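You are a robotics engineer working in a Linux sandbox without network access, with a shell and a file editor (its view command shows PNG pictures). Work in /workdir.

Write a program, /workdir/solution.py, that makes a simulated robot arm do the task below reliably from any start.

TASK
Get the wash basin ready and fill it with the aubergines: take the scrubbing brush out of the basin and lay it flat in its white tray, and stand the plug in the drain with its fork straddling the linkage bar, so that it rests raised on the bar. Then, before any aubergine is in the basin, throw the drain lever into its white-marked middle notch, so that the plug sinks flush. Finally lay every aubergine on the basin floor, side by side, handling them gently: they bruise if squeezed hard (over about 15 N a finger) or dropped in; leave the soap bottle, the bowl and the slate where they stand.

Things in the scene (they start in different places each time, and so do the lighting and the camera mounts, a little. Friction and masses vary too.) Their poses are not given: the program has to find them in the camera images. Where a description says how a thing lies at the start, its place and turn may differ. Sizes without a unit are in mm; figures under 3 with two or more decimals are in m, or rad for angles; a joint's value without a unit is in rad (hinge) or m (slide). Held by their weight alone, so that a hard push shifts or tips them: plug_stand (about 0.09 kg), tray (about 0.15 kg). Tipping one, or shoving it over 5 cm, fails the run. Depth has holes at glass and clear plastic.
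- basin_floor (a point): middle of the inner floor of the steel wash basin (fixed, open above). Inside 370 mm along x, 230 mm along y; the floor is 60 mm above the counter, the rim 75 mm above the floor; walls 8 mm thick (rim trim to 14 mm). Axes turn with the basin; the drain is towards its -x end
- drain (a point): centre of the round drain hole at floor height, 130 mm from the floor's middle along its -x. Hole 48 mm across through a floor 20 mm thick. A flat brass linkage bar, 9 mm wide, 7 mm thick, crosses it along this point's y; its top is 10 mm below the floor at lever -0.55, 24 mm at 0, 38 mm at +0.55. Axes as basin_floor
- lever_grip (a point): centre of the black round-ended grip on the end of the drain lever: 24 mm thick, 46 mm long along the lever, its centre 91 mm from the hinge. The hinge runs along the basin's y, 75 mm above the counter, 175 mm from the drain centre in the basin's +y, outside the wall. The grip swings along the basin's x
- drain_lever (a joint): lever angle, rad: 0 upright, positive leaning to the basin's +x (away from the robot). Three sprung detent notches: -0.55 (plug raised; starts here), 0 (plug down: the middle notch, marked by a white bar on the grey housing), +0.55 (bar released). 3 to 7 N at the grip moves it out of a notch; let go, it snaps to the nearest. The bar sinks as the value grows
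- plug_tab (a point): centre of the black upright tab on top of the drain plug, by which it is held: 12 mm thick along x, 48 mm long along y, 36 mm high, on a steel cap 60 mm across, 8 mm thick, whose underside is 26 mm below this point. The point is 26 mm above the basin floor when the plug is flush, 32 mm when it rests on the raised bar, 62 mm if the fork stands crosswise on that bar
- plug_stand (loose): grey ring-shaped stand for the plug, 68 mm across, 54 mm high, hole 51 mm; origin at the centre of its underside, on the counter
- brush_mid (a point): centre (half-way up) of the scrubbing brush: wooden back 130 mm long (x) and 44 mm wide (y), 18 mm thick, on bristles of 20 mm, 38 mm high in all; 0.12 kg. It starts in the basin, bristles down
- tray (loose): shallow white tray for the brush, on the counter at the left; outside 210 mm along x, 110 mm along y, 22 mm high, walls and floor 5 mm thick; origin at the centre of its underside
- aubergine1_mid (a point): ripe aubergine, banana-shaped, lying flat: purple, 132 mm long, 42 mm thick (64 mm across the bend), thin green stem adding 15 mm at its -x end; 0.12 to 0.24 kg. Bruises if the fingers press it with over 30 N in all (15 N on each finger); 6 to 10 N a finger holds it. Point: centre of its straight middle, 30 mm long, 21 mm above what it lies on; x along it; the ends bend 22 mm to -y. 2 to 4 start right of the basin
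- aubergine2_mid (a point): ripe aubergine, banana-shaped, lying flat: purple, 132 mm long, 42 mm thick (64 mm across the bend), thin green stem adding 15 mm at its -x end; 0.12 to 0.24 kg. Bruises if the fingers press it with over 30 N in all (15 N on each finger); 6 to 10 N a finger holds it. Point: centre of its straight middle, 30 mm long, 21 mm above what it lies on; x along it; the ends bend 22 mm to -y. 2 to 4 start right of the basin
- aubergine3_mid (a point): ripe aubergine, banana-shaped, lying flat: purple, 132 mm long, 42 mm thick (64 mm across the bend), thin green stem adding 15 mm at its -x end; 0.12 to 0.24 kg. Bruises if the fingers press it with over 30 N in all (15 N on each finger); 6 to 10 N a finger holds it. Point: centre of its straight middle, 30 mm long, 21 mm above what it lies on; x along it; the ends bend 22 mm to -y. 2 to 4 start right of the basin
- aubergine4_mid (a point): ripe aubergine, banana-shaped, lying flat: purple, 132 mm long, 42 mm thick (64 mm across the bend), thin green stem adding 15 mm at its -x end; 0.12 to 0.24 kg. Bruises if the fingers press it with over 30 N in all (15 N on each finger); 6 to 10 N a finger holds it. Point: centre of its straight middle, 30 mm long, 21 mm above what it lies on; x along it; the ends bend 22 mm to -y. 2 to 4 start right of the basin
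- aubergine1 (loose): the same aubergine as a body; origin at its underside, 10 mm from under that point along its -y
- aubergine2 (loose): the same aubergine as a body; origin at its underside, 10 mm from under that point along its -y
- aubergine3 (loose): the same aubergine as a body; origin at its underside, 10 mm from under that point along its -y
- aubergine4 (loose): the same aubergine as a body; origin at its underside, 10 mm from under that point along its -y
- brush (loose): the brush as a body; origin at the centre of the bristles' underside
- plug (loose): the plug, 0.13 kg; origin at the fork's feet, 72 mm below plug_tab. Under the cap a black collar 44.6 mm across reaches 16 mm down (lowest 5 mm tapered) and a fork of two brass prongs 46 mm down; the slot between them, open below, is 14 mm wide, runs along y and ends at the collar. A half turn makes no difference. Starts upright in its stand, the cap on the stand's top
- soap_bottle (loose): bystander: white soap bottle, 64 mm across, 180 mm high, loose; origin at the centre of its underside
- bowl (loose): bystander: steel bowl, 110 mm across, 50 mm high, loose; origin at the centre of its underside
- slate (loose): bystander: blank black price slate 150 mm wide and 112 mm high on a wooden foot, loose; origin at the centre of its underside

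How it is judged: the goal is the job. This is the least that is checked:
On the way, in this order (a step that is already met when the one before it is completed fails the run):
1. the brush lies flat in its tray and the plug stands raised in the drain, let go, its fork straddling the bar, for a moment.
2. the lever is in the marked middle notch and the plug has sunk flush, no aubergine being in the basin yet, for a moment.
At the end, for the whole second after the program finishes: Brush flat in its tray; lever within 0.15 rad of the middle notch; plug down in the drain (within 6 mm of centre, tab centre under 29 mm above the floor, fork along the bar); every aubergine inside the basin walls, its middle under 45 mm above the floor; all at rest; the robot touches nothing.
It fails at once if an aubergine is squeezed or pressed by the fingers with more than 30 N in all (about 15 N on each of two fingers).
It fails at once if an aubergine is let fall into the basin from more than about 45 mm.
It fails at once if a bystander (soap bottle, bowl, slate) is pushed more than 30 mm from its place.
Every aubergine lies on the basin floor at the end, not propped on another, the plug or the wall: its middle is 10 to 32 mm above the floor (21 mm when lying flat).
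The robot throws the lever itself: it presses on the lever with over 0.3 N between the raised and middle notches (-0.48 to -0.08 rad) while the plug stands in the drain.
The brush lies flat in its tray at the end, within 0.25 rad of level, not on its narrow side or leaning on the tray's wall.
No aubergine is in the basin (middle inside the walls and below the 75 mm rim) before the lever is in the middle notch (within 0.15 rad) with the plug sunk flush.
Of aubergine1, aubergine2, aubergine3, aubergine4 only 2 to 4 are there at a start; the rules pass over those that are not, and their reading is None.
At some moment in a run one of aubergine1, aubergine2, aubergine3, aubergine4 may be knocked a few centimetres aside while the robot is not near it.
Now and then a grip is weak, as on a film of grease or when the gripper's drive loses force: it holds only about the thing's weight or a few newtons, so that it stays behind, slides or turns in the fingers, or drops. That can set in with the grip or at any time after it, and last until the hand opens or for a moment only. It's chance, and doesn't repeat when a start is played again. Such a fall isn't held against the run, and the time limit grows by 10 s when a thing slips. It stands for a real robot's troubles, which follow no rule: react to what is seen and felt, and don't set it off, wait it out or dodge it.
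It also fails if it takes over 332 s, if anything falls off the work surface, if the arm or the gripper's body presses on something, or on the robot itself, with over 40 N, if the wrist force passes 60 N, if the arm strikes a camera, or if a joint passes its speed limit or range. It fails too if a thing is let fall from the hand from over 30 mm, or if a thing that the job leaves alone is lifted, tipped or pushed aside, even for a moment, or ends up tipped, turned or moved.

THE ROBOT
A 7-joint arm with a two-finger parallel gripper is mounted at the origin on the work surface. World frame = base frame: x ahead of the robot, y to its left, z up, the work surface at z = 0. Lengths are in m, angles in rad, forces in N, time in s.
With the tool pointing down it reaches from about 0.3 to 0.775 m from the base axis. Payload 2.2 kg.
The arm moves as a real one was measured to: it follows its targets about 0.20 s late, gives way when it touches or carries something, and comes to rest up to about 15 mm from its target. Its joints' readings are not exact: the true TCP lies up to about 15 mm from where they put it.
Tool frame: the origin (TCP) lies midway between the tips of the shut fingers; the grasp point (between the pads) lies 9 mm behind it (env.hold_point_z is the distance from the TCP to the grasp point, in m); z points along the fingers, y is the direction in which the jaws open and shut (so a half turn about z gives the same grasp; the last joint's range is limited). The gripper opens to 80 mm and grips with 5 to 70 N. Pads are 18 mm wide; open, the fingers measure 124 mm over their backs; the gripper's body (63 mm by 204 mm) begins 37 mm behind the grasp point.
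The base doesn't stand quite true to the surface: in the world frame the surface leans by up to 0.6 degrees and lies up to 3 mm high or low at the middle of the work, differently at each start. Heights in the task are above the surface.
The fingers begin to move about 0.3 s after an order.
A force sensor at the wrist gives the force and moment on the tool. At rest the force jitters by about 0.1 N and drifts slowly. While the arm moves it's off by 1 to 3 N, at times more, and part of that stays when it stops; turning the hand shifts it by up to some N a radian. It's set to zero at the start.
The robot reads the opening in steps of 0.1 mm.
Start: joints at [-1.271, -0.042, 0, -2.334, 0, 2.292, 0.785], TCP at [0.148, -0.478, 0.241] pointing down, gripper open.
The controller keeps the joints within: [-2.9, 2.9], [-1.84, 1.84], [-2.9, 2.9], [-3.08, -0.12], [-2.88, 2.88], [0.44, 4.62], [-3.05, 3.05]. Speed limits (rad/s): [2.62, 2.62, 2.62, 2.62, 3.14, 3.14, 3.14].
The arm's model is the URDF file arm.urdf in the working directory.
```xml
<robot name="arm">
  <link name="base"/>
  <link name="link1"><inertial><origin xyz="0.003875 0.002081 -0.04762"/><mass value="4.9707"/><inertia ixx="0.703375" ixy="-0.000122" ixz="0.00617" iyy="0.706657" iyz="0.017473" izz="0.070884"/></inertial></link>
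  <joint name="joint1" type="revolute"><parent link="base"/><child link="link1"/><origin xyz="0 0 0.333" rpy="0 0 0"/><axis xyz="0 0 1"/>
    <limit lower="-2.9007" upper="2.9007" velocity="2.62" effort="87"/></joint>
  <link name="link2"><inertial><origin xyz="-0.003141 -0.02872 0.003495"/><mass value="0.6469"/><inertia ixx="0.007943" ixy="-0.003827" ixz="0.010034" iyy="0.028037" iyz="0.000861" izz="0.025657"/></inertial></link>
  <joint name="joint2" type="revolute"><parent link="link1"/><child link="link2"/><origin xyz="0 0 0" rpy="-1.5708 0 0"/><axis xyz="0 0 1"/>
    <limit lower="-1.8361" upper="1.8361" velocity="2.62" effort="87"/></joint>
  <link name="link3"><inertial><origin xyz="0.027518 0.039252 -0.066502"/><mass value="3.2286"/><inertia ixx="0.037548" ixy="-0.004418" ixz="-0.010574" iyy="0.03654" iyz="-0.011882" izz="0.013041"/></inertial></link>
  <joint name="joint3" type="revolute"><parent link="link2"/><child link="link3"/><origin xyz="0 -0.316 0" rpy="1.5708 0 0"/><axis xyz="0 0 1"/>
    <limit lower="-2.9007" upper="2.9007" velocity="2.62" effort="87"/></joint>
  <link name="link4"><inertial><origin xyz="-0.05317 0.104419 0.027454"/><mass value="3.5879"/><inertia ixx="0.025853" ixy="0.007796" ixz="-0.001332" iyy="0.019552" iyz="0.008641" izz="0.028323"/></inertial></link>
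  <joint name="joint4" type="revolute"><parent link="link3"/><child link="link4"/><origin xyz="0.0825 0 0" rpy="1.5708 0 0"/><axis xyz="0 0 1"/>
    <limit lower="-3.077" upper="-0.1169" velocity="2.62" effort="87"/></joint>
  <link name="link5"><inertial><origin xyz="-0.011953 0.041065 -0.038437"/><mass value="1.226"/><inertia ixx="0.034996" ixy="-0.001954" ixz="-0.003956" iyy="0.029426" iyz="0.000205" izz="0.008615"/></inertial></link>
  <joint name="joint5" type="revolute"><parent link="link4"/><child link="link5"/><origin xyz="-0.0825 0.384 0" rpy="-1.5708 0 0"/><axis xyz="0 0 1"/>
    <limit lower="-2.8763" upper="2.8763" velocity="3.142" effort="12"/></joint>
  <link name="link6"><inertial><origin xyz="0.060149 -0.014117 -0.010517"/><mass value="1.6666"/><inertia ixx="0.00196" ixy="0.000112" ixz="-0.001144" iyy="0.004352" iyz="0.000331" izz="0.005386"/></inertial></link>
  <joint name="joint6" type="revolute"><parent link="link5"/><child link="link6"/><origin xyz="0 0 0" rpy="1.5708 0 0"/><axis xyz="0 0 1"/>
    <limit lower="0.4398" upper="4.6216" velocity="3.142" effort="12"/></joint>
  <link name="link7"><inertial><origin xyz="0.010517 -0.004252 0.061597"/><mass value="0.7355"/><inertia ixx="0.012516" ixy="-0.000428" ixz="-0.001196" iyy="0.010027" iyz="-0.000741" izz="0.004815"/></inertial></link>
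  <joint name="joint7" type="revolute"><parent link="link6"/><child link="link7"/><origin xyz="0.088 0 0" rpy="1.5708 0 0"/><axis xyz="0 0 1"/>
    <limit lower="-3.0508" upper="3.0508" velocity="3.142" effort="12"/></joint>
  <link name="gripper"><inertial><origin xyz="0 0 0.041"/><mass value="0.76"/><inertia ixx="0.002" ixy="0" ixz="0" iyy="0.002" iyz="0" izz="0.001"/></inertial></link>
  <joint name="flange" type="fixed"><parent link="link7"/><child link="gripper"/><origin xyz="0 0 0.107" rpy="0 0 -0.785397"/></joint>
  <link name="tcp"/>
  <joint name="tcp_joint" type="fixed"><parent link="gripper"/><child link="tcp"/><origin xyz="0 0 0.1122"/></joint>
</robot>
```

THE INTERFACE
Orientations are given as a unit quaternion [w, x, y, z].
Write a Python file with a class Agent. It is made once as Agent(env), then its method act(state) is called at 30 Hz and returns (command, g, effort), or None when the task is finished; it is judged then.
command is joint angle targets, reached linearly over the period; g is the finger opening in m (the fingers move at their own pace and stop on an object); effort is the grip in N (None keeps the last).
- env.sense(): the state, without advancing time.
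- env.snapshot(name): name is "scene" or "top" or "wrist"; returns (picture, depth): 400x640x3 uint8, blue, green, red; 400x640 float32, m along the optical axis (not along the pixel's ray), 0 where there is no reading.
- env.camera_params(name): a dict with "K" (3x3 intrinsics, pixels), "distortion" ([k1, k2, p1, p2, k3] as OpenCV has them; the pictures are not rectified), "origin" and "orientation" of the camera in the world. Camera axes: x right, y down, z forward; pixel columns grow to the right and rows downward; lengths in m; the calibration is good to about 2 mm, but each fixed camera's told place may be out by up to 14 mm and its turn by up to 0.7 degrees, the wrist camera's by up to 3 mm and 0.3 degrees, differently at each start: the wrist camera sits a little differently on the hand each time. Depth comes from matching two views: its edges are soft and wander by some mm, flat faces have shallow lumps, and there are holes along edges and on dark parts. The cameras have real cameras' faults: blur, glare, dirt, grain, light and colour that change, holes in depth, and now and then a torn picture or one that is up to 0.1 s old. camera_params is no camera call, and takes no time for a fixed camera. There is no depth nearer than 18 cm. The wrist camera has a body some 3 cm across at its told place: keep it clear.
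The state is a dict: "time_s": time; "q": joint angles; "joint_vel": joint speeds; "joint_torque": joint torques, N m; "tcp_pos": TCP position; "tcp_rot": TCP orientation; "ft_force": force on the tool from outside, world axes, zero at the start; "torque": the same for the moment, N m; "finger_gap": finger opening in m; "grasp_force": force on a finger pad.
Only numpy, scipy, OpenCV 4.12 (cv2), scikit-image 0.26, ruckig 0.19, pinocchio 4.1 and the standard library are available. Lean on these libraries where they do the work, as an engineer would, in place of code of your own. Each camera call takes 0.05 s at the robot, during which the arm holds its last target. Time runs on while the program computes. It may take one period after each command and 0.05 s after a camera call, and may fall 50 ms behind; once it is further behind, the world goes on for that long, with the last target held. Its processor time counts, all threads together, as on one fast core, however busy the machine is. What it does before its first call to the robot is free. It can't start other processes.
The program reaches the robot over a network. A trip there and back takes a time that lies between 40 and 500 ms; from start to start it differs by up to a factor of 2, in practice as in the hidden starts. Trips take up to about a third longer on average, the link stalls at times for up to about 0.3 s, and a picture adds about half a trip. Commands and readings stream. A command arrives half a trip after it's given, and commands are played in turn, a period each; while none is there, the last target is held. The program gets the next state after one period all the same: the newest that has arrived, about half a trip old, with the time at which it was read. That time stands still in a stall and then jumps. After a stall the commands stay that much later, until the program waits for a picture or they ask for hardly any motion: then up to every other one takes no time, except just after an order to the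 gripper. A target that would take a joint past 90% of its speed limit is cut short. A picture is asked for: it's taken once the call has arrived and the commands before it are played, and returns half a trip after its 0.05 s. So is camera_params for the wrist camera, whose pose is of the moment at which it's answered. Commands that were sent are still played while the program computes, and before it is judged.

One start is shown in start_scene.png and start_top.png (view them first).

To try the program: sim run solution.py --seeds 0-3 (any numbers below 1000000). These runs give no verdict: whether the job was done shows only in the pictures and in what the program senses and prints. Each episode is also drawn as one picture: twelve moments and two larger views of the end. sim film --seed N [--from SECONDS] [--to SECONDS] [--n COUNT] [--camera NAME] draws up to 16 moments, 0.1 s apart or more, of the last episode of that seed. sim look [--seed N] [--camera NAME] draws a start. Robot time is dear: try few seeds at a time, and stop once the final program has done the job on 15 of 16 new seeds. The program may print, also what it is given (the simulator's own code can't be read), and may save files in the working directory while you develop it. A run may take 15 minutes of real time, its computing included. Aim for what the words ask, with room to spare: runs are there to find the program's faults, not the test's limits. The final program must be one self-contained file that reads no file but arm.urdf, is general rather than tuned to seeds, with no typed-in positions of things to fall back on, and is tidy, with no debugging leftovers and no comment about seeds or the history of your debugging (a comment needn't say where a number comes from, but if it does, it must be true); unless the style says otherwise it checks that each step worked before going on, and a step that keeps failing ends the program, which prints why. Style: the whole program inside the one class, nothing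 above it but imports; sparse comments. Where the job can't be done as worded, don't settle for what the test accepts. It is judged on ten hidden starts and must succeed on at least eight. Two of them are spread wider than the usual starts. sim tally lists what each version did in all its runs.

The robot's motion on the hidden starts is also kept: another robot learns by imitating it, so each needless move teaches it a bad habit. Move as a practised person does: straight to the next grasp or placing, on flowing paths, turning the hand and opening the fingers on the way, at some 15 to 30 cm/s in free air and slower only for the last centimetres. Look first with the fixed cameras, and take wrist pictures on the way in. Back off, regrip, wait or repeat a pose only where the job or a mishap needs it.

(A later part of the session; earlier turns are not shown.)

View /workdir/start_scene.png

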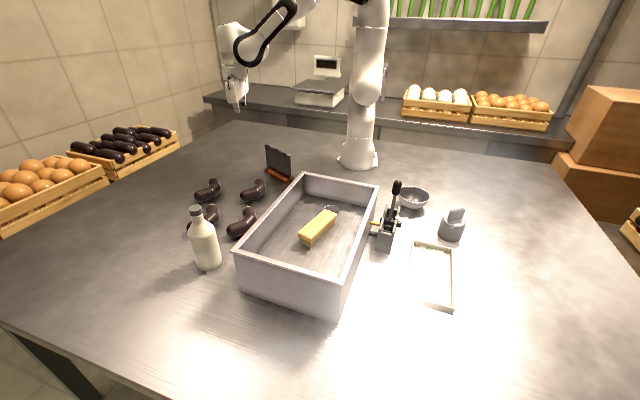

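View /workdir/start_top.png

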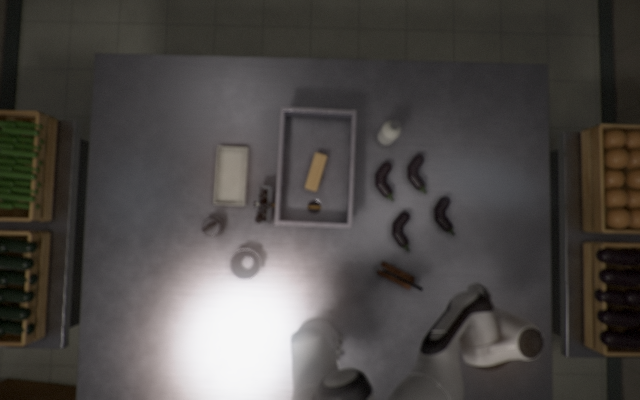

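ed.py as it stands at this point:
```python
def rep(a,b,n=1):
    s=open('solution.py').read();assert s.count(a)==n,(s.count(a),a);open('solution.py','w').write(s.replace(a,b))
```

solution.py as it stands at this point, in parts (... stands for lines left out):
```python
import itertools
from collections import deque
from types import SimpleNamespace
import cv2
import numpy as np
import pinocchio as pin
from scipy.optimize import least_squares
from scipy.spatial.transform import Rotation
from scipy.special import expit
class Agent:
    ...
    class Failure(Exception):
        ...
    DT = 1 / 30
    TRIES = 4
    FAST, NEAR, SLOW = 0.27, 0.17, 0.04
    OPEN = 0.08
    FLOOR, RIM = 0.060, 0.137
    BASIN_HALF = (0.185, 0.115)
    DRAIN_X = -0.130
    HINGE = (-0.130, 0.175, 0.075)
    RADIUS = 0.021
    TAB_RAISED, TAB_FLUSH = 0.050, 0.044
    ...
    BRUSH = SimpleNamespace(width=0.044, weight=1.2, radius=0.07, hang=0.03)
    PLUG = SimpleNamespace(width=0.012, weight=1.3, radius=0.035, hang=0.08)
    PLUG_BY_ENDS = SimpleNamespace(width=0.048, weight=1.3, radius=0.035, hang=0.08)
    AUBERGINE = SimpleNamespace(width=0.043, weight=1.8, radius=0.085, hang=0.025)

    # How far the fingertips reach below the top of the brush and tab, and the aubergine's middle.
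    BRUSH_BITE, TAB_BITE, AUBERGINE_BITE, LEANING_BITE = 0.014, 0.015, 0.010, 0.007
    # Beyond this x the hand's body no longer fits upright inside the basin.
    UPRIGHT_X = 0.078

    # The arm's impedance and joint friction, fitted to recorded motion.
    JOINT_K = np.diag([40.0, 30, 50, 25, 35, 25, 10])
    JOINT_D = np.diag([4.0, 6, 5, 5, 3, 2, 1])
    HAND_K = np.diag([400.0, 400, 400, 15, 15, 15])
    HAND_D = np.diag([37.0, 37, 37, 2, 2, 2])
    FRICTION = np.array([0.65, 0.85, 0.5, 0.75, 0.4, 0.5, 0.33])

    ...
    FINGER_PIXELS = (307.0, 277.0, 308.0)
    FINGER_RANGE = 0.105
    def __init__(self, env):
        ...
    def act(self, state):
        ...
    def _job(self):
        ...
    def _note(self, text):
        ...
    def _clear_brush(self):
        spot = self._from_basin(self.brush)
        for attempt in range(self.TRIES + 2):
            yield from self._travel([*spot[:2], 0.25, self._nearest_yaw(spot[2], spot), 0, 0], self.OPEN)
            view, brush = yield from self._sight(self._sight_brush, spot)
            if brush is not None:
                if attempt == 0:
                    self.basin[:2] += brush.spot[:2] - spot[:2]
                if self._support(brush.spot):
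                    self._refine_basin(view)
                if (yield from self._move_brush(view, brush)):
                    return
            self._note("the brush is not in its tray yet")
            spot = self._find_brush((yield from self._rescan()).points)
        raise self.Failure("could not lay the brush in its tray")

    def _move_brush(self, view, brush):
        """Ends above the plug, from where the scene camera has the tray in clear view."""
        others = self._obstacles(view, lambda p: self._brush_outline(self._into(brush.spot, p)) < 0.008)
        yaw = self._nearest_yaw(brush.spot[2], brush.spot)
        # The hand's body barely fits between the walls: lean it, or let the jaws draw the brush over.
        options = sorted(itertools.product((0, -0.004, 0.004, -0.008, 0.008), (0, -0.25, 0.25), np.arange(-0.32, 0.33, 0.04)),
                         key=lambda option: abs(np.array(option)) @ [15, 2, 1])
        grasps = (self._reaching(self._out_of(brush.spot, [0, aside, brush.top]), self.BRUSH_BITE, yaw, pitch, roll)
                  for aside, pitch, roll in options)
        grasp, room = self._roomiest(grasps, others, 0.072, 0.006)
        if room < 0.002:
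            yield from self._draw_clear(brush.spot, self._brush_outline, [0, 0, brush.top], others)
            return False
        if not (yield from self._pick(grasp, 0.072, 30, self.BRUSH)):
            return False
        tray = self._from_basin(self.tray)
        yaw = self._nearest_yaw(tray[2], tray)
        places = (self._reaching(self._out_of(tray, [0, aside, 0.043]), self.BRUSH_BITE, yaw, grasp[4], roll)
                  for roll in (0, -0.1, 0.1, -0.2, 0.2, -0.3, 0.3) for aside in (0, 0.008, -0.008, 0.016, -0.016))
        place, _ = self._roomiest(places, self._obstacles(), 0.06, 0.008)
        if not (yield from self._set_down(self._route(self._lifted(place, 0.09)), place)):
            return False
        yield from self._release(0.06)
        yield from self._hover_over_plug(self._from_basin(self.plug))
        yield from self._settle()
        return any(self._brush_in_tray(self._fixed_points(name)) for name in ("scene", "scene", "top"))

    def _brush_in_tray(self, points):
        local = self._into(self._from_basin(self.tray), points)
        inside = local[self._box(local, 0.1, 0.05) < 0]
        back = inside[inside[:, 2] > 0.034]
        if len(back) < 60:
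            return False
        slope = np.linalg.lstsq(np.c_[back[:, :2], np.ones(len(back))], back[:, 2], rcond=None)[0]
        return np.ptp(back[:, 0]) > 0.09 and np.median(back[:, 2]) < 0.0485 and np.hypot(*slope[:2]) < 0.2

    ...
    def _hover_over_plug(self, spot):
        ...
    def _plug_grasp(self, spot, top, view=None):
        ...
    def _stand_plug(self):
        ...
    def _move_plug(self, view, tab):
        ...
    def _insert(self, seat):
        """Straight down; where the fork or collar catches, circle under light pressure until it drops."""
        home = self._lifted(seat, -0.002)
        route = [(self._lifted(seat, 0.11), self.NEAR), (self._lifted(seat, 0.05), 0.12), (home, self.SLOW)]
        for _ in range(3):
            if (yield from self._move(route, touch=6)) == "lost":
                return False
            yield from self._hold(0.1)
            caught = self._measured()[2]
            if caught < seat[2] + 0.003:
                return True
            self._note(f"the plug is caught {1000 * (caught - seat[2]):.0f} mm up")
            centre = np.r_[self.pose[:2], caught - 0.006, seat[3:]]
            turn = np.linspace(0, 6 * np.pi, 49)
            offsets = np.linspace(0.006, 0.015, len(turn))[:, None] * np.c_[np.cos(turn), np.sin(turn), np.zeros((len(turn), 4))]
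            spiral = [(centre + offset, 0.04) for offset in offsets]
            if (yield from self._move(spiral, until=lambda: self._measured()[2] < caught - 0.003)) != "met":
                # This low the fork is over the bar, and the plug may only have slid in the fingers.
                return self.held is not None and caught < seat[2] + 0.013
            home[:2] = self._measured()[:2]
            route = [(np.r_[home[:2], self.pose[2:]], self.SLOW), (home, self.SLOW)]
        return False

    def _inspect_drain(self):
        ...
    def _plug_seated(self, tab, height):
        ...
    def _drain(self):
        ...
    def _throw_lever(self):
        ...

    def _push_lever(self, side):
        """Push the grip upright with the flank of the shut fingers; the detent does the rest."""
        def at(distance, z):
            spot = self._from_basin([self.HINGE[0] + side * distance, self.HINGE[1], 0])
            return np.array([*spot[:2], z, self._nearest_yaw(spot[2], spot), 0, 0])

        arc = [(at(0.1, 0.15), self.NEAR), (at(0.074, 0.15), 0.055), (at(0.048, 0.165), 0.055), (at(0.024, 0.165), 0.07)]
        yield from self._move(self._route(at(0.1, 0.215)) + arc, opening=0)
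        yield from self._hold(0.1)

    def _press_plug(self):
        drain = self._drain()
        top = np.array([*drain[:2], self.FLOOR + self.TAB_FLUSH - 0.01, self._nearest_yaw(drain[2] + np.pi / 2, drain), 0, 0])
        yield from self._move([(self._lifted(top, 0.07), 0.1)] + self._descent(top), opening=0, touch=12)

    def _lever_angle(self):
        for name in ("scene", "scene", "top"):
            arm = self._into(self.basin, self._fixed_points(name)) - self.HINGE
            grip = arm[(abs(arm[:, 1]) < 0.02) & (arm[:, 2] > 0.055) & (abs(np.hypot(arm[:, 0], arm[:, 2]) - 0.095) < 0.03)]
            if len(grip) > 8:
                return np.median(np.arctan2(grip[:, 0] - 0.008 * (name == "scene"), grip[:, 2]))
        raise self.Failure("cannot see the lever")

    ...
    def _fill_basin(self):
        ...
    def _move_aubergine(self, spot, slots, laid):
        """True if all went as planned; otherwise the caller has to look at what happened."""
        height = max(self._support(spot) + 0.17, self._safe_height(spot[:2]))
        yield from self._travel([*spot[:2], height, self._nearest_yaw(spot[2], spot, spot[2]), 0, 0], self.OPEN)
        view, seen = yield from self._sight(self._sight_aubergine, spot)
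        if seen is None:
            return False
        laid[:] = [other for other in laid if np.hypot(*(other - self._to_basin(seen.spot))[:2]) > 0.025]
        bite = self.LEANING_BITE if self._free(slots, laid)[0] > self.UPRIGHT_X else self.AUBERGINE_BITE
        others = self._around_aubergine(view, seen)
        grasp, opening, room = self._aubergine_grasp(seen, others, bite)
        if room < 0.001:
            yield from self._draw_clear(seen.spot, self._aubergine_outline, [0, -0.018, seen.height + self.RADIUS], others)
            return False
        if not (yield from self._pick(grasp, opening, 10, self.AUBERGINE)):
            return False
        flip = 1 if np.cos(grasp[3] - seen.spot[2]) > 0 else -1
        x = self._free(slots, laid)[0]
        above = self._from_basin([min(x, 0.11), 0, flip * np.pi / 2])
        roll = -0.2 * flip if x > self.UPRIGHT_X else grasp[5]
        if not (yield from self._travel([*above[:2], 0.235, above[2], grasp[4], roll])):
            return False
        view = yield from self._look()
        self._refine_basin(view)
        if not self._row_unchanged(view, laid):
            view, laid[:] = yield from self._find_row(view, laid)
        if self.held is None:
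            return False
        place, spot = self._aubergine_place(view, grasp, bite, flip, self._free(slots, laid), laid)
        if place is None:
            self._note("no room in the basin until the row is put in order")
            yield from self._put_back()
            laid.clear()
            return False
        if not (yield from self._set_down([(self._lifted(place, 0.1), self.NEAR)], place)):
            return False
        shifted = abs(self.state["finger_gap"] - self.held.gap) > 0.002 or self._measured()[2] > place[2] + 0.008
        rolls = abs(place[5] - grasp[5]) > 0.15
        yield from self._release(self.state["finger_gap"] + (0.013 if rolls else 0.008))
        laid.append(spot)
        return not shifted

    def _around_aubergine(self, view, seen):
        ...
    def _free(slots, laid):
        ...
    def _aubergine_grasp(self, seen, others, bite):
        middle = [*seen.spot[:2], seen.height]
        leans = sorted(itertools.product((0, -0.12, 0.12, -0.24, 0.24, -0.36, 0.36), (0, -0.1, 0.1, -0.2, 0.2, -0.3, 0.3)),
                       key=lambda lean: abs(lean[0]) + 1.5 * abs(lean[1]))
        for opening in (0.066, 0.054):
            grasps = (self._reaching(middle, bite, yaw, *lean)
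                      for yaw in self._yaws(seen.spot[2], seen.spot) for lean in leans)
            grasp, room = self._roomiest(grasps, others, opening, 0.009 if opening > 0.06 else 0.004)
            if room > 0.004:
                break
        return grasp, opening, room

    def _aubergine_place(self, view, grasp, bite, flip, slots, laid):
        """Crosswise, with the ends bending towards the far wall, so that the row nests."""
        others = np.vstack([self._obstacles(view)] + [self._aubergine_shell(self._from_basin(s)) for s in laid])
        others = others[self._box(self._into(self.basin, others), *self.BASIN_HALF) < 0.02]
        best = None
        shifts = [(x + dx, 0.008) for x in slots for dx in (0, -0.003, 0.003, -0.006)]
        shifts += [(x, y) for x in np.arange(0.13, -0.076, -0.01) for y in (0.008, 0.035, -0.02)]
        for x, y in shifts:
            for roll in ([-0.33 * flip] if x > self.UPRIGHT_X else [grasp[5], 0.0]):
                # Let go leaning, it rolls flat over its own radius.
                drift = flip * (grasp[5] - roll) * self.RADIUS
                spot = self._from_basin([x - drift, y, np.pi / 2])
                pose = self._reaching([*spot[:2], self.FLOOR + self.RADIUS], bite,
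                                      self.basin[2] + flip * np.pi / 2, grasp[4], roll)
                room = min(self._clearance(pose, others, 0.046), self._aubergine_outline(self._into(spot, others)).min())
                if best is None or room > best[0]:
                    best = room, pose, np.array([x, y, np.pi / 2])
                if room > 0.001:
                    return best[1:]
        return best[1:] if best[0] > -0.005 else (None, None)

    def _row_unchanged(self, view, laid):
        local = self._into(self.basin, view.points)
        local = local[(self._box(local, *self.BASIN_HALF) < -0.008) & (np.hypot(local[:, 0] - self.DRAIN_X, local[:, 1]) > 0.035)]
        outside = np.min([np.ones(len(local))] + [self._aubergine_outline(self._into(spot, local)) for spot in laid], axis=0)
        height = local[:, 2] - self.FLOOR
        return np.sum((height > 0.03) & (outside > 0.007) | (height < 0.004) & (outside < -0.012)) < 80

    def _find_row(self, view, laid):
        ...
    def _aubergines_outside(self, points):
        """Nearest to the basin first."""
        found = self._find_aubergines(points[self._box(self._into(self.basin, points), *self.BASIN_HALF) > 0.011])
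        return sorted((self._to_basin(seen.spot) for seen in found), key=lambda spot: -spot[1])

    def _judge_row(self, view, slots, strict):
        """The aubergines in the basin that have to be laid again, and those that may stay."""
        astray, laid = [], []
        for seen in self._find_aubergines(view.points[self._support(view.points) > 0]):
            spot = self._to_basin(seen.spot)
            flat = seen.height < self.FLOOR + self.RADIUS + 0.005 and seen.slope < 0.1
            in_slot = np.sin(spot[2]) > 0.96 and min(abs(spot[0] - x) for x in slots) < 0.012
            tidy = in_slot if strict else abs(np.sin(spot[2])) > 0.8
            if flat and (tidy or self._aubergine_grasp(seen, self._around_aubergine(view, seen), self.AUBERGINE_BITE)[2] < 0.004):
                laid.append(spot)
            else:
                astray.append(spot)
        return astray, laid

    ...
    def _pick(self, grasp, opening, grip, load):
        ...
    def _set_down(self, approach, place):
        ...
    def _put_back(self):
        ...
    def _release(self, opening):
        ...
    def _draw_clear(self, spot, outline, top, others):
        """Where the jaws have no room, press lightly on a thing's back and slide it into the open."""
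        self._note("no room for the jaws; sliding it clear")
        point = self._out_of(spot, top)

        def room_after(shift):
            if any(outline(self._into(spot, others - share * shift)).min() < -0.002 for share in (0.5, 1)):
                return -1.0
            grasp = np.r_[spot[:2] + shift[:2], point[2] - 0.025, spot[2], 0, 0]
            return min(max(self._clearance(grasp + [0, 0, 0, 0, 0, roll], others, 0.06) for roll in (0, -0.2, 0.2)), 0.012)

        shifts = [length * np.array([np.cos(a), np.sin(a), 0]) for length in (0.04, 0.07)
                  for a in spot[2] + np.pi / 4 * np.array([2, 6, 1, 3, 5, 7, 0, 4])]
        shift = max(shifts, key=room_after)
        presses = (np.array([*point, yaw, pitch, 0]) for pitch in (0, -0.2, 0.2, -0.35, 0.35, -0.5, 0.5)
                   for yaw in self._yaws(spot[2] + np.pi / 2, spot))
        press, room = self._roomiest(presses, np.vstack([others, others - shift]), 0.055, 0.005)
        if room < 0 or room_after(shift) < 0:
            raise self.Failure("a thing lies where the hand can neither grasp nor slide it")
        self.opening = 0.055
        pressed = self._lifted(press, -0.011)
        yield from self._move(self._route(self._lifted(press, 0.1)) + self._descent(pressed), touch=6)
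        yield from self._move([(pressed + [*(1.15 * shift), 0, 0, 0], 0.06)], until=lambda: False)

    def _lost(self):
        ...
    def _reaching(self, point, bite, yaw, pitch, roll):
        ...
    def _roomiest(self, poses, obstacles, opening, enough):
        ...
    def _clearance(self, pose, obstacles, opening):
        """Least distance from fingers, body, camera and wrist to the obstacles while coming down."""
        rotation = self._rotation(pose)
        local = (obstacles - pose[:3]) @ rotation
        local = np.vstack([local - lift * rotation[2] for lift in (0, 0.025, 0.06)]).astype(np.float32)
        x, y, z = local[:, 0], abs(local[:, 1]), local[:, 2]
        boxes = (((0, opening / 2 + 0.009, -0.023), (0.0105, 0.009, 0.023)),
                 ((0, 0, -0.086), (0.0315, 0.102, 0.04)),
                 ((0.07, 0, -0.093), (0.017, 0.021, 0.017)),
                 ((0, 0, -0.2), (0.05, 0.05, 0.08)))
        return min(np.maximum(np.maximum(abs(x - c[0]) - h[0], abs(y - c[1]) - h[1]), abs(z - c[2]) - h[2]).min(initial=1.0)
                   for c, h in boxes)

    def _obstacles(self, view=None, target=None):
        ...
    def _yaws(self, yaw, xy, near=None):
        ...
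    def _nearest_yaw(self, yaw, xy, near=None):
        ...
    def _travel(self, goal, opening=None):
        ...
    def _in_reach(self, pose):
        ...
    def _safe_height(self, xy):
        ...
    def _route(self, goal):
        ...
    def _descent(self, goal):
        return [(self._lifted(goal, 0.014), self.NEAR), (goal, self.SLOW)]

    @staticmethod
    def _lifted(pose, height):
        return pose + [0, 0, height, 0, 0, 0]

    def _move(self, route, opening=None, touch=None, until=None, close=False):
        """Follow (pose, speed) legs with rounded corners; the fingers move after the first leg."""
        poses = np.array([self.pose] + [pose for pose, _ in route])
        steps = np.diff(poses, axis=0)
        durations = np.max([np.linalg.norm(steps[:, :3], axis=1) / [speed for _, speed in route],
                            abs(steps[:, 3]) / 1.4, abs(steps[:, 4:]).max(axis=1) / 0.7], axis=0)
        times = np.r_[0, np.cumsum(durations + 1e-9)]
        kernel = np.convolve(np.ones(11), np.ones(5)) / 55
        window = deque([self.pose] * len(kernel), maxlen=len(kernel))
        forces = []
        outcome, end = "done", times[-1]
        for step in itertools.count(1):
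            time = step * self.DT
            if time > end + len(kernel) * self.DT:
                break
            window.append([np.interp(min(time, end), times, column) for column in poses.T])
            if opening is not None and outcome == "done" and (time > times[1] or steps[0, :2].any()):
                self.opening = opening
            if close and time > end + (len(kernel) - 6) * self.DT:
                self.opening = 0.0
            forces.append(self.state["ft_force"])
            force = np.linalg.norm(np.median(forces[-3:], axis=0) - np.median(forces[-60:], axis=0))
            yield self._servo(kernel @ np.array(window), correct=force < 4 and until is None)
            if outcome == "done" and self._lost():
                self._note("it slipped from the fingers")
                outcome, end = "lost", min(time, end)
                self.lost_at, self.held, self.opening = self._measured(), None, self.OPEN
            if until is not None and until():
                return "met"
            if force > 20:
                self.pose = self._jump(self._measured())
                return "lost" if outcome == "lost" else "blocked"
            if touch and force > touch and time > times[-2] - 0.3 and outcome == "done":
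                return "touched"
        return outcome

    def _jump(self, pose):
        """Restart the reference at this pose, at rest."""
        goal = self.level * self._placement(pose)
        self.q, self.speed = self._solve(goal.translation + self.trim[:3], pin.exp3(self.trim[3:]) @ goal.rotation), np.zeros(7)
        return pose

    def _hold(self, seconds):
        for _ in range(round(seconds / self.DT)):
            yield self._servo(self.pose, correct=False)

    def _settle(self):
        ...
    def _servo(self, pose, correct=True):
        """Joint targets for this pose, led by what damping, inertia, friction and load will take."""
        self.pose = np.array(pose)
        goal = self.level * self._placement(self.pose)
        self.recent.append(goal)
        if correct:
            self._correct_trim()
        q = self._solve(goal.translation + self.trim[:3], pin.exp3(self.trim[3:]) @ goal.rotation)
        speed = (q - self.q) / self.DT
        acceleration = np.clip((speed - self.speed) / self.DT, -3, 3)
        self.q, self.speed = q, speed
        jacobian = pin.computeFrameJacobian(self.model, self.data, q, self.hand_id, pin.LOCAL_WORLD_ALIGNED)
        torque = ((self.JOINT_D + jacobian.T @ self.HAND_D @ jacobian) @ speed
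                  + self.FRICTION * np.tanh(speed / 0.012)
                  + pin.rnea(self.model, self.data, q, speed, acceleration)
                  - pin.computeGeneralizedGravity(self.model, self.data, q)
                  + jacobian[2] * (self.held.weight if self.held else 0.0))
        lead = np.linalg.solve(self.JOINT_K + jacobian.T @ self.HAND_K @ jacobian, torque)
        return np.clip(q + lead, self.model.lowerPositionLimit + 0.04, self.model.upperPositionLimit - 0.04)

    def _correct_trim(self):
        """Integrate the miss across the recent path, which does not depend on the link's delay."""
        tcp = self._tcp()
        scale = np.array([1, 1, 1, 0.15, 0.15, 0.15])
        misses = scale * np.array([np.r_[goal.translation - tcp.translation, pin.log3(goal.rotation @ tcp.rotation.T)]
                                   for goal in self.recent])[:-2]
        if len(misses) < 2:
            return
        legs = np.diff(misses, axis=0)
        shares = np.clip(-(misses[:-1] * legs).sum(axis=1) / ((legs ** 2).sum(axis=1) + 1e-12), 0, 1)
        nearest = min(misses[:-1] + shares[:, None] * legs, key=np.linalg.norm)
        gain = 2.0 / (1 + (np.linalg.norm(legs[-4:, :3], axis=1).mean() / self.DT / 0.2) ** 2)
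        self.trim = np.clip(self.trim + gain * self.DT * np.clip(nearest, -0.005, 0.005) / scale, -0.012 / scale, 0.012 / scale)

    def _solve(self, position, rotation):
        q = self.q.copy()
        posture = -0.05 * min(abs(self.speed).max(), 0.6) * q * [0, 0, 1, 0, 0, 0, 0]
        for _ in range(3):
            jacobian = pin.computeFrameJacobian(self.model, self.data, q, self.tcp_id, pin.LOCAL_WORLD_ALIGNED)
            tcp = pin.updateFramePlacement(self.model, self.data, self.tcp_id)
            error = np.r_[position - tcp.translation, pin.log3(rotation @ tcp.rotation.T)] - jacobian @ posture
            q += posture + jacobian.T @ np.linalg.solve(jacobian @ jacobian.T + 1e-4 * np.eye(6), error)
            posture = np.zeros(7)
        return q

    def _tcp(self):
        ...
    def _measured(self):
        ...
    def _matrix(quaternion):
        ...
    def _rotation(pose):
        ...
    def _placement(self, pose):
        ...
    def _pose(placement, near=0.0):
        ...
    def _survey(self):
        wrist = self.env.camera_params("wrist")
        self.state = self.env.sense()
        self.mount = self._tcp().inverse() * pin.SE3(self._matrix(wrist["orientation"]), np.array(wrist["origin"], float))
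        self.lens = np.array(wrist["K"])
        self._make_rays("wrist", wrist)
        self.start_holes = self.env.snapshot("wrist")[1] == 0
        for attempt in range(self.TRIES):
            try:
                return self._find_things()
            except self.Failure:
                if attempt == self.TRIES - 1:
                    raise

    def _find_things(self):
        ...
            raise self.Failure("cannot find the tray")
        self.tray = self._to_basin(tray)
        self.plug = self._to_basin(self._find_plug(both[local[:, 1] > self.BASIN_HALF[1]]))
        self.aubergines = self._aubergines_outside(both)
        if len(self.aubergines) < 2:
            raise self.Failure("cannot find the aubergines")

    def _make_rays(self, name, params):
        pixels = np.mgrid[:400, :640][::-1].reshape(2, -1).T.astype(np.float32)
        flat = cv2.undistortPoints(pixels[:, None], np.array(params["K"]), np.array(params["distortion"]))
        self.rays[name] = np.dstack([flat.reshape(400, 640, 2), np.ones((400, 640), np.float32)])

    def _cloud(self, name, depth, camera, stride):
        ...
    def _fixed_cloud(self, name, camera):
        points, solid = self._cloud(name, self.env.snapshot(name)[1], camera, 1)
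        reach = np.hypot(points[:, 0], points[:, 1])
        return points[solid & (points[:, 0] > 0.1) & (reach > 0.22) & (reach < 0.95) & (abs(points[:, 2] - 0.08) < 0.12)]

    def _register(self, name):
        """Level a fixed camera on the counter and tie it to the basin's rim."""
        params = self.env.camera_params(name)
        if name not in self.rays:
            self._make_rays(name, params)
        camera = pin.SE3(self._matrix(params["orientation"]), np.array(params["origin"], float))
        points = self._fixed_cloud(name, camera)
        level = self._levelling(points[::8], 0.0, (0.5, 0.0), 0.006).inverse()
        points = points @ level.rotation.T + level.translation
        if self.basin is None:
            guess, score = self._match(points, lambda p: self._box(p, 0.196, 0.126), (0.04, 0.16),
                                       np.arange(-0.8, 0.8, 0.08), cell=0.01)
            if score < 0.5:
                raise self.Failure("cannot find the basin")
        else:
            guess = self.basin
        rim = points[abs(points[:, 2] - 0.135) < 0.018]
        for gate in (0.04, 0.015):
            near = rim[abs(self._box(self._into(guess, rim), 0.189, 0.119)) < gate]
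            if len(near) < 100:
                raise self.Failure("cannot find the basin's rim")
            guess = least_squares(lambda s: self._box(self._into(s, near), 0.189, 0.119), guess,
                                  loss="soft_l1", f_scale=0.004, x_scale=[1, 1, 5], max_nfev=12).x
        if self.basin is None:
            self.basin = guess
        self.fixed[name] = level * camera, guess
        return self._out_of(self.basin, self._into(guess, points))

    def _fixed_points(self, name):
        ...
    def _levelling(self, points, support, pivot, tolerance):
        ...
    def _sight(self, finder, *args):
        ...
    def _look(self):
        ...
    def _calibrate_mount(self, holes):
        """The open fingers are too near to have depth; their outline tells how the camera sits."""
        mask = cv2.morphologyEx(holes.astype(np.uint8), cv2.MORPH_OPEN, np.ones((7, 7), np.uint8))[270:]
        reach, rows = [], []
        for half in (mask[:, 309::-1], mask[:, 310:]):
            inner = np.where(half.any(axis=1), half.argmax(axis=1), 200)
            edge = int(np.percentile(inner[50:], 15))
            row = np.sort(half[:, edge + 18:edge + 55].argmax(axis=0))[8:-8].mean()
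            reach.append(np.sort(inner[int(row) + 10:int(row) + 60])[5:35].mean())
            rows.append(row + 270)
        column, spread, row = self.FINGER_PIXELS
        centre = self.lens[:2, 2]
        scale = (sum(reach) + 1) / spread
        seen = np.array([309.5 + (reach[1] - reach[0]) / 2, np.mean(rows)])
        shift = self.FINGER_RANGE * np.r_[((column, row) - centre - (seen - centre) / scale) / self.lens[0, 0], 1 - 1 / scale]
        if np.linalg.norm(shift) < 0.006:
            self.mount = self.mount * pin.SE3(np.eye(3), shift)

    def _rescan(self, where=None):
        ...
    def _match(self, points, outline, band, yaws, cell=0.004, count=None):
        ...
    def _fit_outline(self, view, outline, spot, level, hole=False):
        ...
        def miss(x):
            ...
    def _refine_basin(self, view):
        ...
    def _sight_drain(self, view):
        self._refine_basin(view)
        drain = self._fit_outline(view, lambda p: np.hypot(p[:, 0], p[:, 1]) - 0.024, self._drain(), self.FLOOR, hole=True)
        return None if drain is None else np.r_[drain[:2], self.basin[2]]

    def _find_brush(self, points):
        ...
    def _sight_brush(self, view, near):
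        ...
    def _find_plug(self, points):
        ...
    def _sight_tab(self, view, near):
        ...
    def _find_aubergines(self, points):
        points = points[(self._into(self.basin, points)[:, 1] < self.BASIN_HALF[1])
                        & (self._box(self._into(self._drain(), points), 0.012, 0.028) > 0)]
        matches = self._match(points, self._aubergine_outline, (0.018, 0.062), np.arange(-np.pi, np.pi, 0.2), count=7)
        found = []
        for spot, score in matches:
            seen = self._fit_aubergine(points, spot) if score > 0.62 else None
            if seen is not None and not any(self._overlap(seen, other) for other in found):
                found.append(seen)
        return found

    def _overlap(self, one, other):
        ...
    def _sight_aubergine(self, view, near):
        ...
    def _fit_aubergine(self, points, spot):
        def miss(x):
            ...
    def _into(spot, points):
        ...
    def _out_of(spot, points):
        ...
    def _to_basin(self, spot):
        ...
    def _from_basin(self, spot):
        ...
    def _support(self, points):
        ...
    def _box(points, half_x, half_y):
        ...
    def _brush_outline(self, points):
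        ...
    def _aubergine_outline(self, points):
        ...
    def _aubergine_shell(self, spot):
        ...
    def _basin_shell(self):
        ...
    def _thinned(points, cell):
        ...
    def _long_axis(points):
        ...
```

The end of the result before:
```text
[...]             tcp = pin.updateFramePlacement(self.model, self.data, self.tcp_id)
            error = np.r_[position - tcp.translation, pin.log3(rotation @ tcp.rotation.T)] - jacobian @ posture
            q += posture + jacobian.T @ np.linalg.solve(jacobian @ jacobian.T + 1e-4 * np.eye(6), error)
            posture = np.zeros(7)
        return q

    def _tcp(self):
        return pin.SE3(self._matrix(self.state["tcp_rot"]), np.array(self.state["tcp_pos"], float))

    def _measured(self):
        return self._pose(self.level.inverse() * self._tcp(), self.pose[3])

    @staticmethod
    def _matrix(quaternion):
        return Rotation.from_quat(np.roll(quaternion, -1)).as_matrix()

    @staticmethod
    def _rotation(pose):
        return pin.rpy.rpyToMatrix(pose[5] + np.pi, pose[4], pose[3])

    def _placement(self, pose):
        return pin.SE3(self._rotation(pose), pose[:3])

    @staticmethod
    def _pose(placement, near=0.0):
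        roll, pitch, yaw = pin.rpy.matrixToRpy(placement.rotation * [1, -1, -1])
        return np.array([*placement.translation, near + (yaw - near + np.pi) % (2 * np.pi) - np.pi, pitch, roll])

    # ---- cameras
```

```bash
cd /workdir; cat > e9.py <<'E'
from ed import rep
rep('''        """Nearest to the basin first."""
        found = self._find_aubergines(points[self._box(self._into(self.basin, points), *self.BASIN_HALF) > 0.011])
''','''        """Those to the right of the basin, the nearest first."""
        local = self._into(self.basin, points)
        found = self._find_aubergines(points[(self._box(local, *self.BASIN_HALF) > 0.011) & (local[:, 1] < 0)])
''')
rep('''        points = points[(self._into(self.basin, points)[:, 1] < self.BASIN_HALF[1])
                        & (self._box(self._into(self._drain(), points), 0.012, 0.028) > 0)]
''','''        points = points[self._box(self._into(self._drain(), points), 0.012, 0.028) > 0]
''')
rep('''            view, brush = yield from self._sight(self._sight_brush, spot)
''','''            view, brush = yield from self._sight(self._sight_brush, spot)
            if self._brush_in_tray(view.points):
                return (yield from self._hover_over_plug(self._from_basin(self.plug)))
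''')
rep("np.median(back[:, 2]) < 0.0485","np.median(back[:, 2]) < 0.047")
rep("estimated" if 0 else "fitted to recorded motion","estimated from recorded motion")
rep('''        options = sorted(itertools.product((0, -0.004, 0.004, -0.008, 0.008), (0, -0.25, 0.25), np.arange(-0.32, 0.33, 0.04)),
                         key=lambda option: abs(np.array(option)) @ [15, 2, 1])
''','''        options = itertools.product((0, -0.004, 0.004, -0.008, 0.008), (0, -0.25, 0.25), np.arange(-0.32, 0.33, 0.04))
        options = sorted(options, key=lambda option: np.abs(option) @ [15, 2, 1])
''')
rep('''            offsets = np.linspace(0.006, 0.015, len(turn))[:, None] * np.c_[np.cos(turn), np.sin(turn), np.zeros((len(turn), 4))]
            spiral = [(centre + offset, 0.04) for offset in offsets]
''','''            spiral = [(centre + radius * np.array([np.cos(angle), np.sin(angle), 0, 0, 0, 0]), self.SLOW)
                      for angle, radius in zip(np.linspace(0, 6 * np.pi, 49), np.linspace(0.006, 0.015, 49))]
''')
rep("            turn = np.linspace(0, 6 * np.pi, 49)\n","")
rep('''(at(0.074, 0.15), 0.055), (at(0.048, 0.165), 0.055), (at''','''(at(0.074, 0.15), 0.055),
               (at(0.048, 0.165), 0.055), (at''')
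rep('''        top = np.array([*drain[:2], self.FLOOR + self.TAB_FLUSH - 0.01, self._nearest_yaw(drain[2] + np.pi / 2, drain), 0, 0])
''','''        yaw = self._nearest_yaw(drain[2] + np.pi / 2, drain)
        top = np.array([*drain[:2], self.FLOOR + self.TAB_FLUSH - 0.01, yaw, 0, 0])
''')
rep('''            grip = arm[(abs(arm[:, 1]) < 0.02) & (arm[:, 2] > 0.055) & (abs(np.hypot(arm[:, 0], arm[:, 2]) - 0.095) < 0.03)]
''','''            length = np.hypot(arm[:, 0], arm[:, 2])
            grip = arm[(abs(arm[:, 1]) < 0.02) & (arm[:, 2] > 0.055) & (abs(length - 0.095) < 0.03)]
''')
rep('''            yield from self._draw_clear(seen.spot, self._aubergine_outline, [0, -0.018, seen.height + self.RADIUS], others)
''','''            back = [0, -0.018, seen.height + self.RADIUS]
            yield from self._draw_clear(seen.spot, self._aubergine_outline, back, others)
''')
rep('''        leans = sorted(itertools.product((0, -0.12, 0.12, -0.24, 0.24, -0.36, 0.36), (0, -0.1, 0.1, -0.2, 0.2, -0.3, 0.3)),
                       key=lambda lean: abs(lean[0]) + 1.5 * abs(lean[1]))
''','''        leans = itertools.product(0.12 * np.arange(-3, 4), 0.1 * np.arange(-3, 4))
        leans = sorted(leans, key=lambda lean: np.abs(lean) @ [1, 1.5])
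''')
rep('''                room = min(self._clearance(pose, others, 0.046), self._aubergine_outline(self._into(spot, others)).min())
''','''                room = self._aubergine_outline(self._into(spot, others)).min()
                room = min(room, self._clearance(pose, others, 0.046))
''')
rep('''        local = local[(self._box(local, *self.BASIN_HALF) < -0.008) & (np.hypot(local[:, 0] - self.DRAIN_X, local[:, 1]) > 0.035)]
        outside = np.min([np.ones(len(local))] + [self._aubergine_outline(self._into(spot, local)) for spot in laid], axis=0)
''','''        off_plug = np.hypot(local[:, 0] - self.DRAIN_X, local[:, 1]) > 0.035
        local = local[off_plug & (self._box(local, *self.BASIN_HALF) < -0.008)]
        outside = np.ones(len(local))
        for spot in laid:
            outside = np.minimum(outside, self._aubergine_outline(self._into(spot, local)))
''')
rep('''            if flat and (tidy or self._aubergine_grasp(seen, self._around_aubergine(view, seen), self.AUBERGINE_BITE)[2] < 0.004):
                laid.append(spot)
            else:
                astray.append(spot)
''','''            stays = flat and tidy
            if flat and not tidy:
                _, _, room = self._aubergine_grasp(seen, self._around_aubergine(view, seen), self.AUBERGINE_BITE)
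                stays = room < 0.004
            (laid if stays else astray).append(spot)
''')
rep('''            return min(max(self._clearance(grasp + [0, 0, 0, 0, 0, roll], others, 0.06) for roll in (0, -0.2, 0.2)), 0.012)
''','''            rooms = [self._clearance(grasp + [0, 0, 0, 0, 0, roll], others, 0.06) for roll in (0, -0.2, 0.2)]
            return min(max(rooms), 0.012)
''')
rep("0.06)], until=lambda: False)","0.06)], yielding=True)")
rep("self._move(spiral, until=lambda: self._measured()[2] < caught - 0.003)) != \"met\":","self._move(spiral, yielding=True, until_below=caught - 0.003)) != \"dropped\":")
rep('''until=None, close=False):
        """Follow (pose, speed) legs with rounded corners; the fingers move after the first leg."""
''','''close=False, yielding=False, until_below=None):
        """Follow (pose, speed) legs with rounded corners, and tell how that ended.

        The fingers take the opening once the hand is clear, or close as it arrives. A force
        above touch ends the last leg. A yielding move does not correct its misses.
        """
''')
rep("force < 4 and until is None","force < 4 and not yielding")
rep('''            if until is not None and until():
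                return "met"
''','''            if until_below is not None and self._measured()[2] < until_below:
                return "dropped"
''')
rep('''        return min(np.maximum(np.maximum(abs(x - c[0]) - h[0], abs(y - c[1]) - h[1]), abs(z - c[2]) - h[2]).min(initial=1.0)
                   for c, h in boxes)
''','''        return min(np.max([abs(x - c[0]) - h[0], abs(y - c[1]) - h[1], abs(z - c[2]) - h[2]], axis=0).min(initial=1.0)
                   for c, h in boxes)
''')
rep("self.pose = self._jump(self._measured())","self._give_way()")
rep('''    def _jump(self, pose):
        """Restart the reference at this pose, at rest."""
        goal = self.level * self._placement(pose)
        self.q, self.speed = self._solve(goal.translation + self.trim[:3], pin.exp3(self.trim[3:]) @ goal.rotation), np.zeros(7)
        return pose
''','''    def _give_way(self):
        self.pose = self._measured()
        self.q, self.speed = self._solve(self._tcp()), np.zeros(7)
''')
rep("q = self._solve(goal.translation + self.trim[:3], pin.exp3(self.trim[3:]) @ goal.rotation)","q = self._solve(goal)")
rep('''    def _solve(self, position, rotation):
''','''    def _solve(self, goal):
        position, rotation = goal.translation + self.trim[:3], pin.exp3(self.trim[3:]) @ goal.rotation
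''')
rep('''        self.trim = np.clip(self.trim + gain * self.DT * np.clip(nearest, -0.005, 0.005) / scale, -0.012 / scale, 0.012 / scale)
''','''        self.trim = np.clip(scale * self.trim + gain * self.DT * np.clip(nearest, -0.005, 0.005), -0.012, 0.012) / scale
''')
rep('''        self.mount = self._tcp().inverse() * pin.SE3(self._matrix(wrist["orientation"]), np.array(wrist["origin"], float))
''','''        self.mount = self._tcp().inverse() * self._told(wrist)
''')
rep('''pin.SE3(self._matrix(params["orientation"]), np.array(params["origin"], float))''','self._told(params)')
rep('''    def _make_rays(''','''    def _told(self, params):
        return pin.SE3(self._matrix(params["orientation"]), np.array(params["origin"], float))

    def _make_rays(''')
rep('''        return points[solid & (points[:, 0] > 0.1) & (reach > 0.22) & (reach < 0.95) & (abs(points[:, 2] - 0.08) < 0.12)]
''','''        over_counter = (points[:, 0] > 0.1) & (reach > 0.22) & (reach < 0.95) & (abs(points[:, 2] - 0.08) < 0.12)
        return points[solid & over_counter]
''')
rep('''        shift = self.FINGER_RANGE * np.r_[((column, row) - centre - (seen - centre) / scale) / self.lens[0, 0], 1 - 1 / scale]
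''','''        across = ((column, row) - centre - (seen - centre) / scale) / self.lens[0, 0]
        shift = self.FINGER_RANGE * np.r_[across, 1 - 1 / scale]
''')
rep('''        drain = self._fit_outline(view, lambda p: np.hypot(p[:, 0], p[:, 1]) - 0.024, self._drain(), self.FLOOR, hole=True)
''','''        drain = self._fit_outline(view, lambda p: np.hypot(p[:, 0], p[:, 1]) - 0.024, self._drain(), self.FLOOR, True)
''')
E
python3 e9.py; awk 'length>120{print FNR": "$0}' solution.py; sim run solution.py --seeds 100-107
```

```text
seed 100: ran (77.68 s, 0.2 s of it while the program computed)
  peaks (forces smoothed over 0.04 s; joint_speed as a share of its limit): {'wrist_N': 9.58, 'joint_speed': 0.59}
  printed:
     28.6 s: no room for the jaws; sliding it clear
    Done.
seed 101: ran (51.43 s, 0.11 s of it while the program computed)
  peaks (forces smoothed over 0.04 s; joint_speed as a share of its limit): {'wrist_N': 9.03, 'joint_speed': 0.58}
  printed:
    Done.
seed 102: ran (60.7 s, 0.11 s of it while the program computed)
  peaks (forces smoothed over 0.04 s; joint_speed as a share of its limit): {'wrist_N': 9.26, 'joint_speed': 0.51}
  printed:
    Done.
seed 103: ran (77.34 s, 0.11 s of it while the program computed)
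  peaks (forces smoothed over 0.04 s; joint_speed as a share of its limit): {'wrist_N': 9.85, 'joint_speed': 0.51}
  printed:
      7.3 s: it slipped from the fingers
      7.8 s: the brush is not in its tray yet
     14.3 s: it slipped from the fingers
     14.8 s: the brush is not in its tray yet
    Done.
seed 104: ran (75.36 s, 0.12 s of it while the program computed)
  peaks (forces smoothed over 0.04 s; joint_speed as a share of its limit): {'wrist_N': 9.14, 'joint_speed': 0.46}
  printed:
     20.4 s: the plug is caught 4 mm up
     39.2 s: it slipped from the fingers
    Done.
seed 105: ran (88.53 s, 0.12 s of it while the program computed)
  peaks (forces smoothed over 0.04 s; joint_speed as a share of its limit): {'wrist_N': 9.89, 'joint_speed': 0.56}
  printed:
     44.6 s: the aubergines in the basin have moved
     57.1 s: no room in the basin until the row is put in order
     65.2 s: 1 of 3 aubergines are laid, 2 found elsewhere
    Done.
seed 106: ran (49.28 s, 0.08 s of it while the program computed)
  peaks (forces smoothed over 0.04 s; joint_speed as a share of its limit): {'wrist_N': 9.65, 'joint_speed': 0.4}
  printed:
    Done.
seed 107: ran (74.32 s, 0.11 s of it while the program computed)
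  peaks (forces smoothed over 0.04 s; joint_speed as a share of its limit): {'wrist_N': 10.15, 'joint_speed': 0.57}
  printed:
     52.6 s: it slipped from the fingers
     58.6 s: it slipped from the fingers
     67.4 s: the aubergines in the basin have moved
    Done.
seed 100 drawn, picture: /workdir/pics/film_45_100.png
seed 101 drawn, picture: /workdir/pics/film_45_101.png
seed 102 drawn, picture: /workdir/pics/film_45_102.png
seed 103 drawn, picture: /workdir/pics/film_45_103.png
seed 104 drawn, picture: /workdir/pics/film_45_104.png
seed 105 drawn, picture: /workdir/pics/film_45_105.png
seed 106 drawn, picture: /workdir/pics/film_45_106.png
seed 107 drawn, picture: /workdir/pics/film_45_107.png
8 run
```

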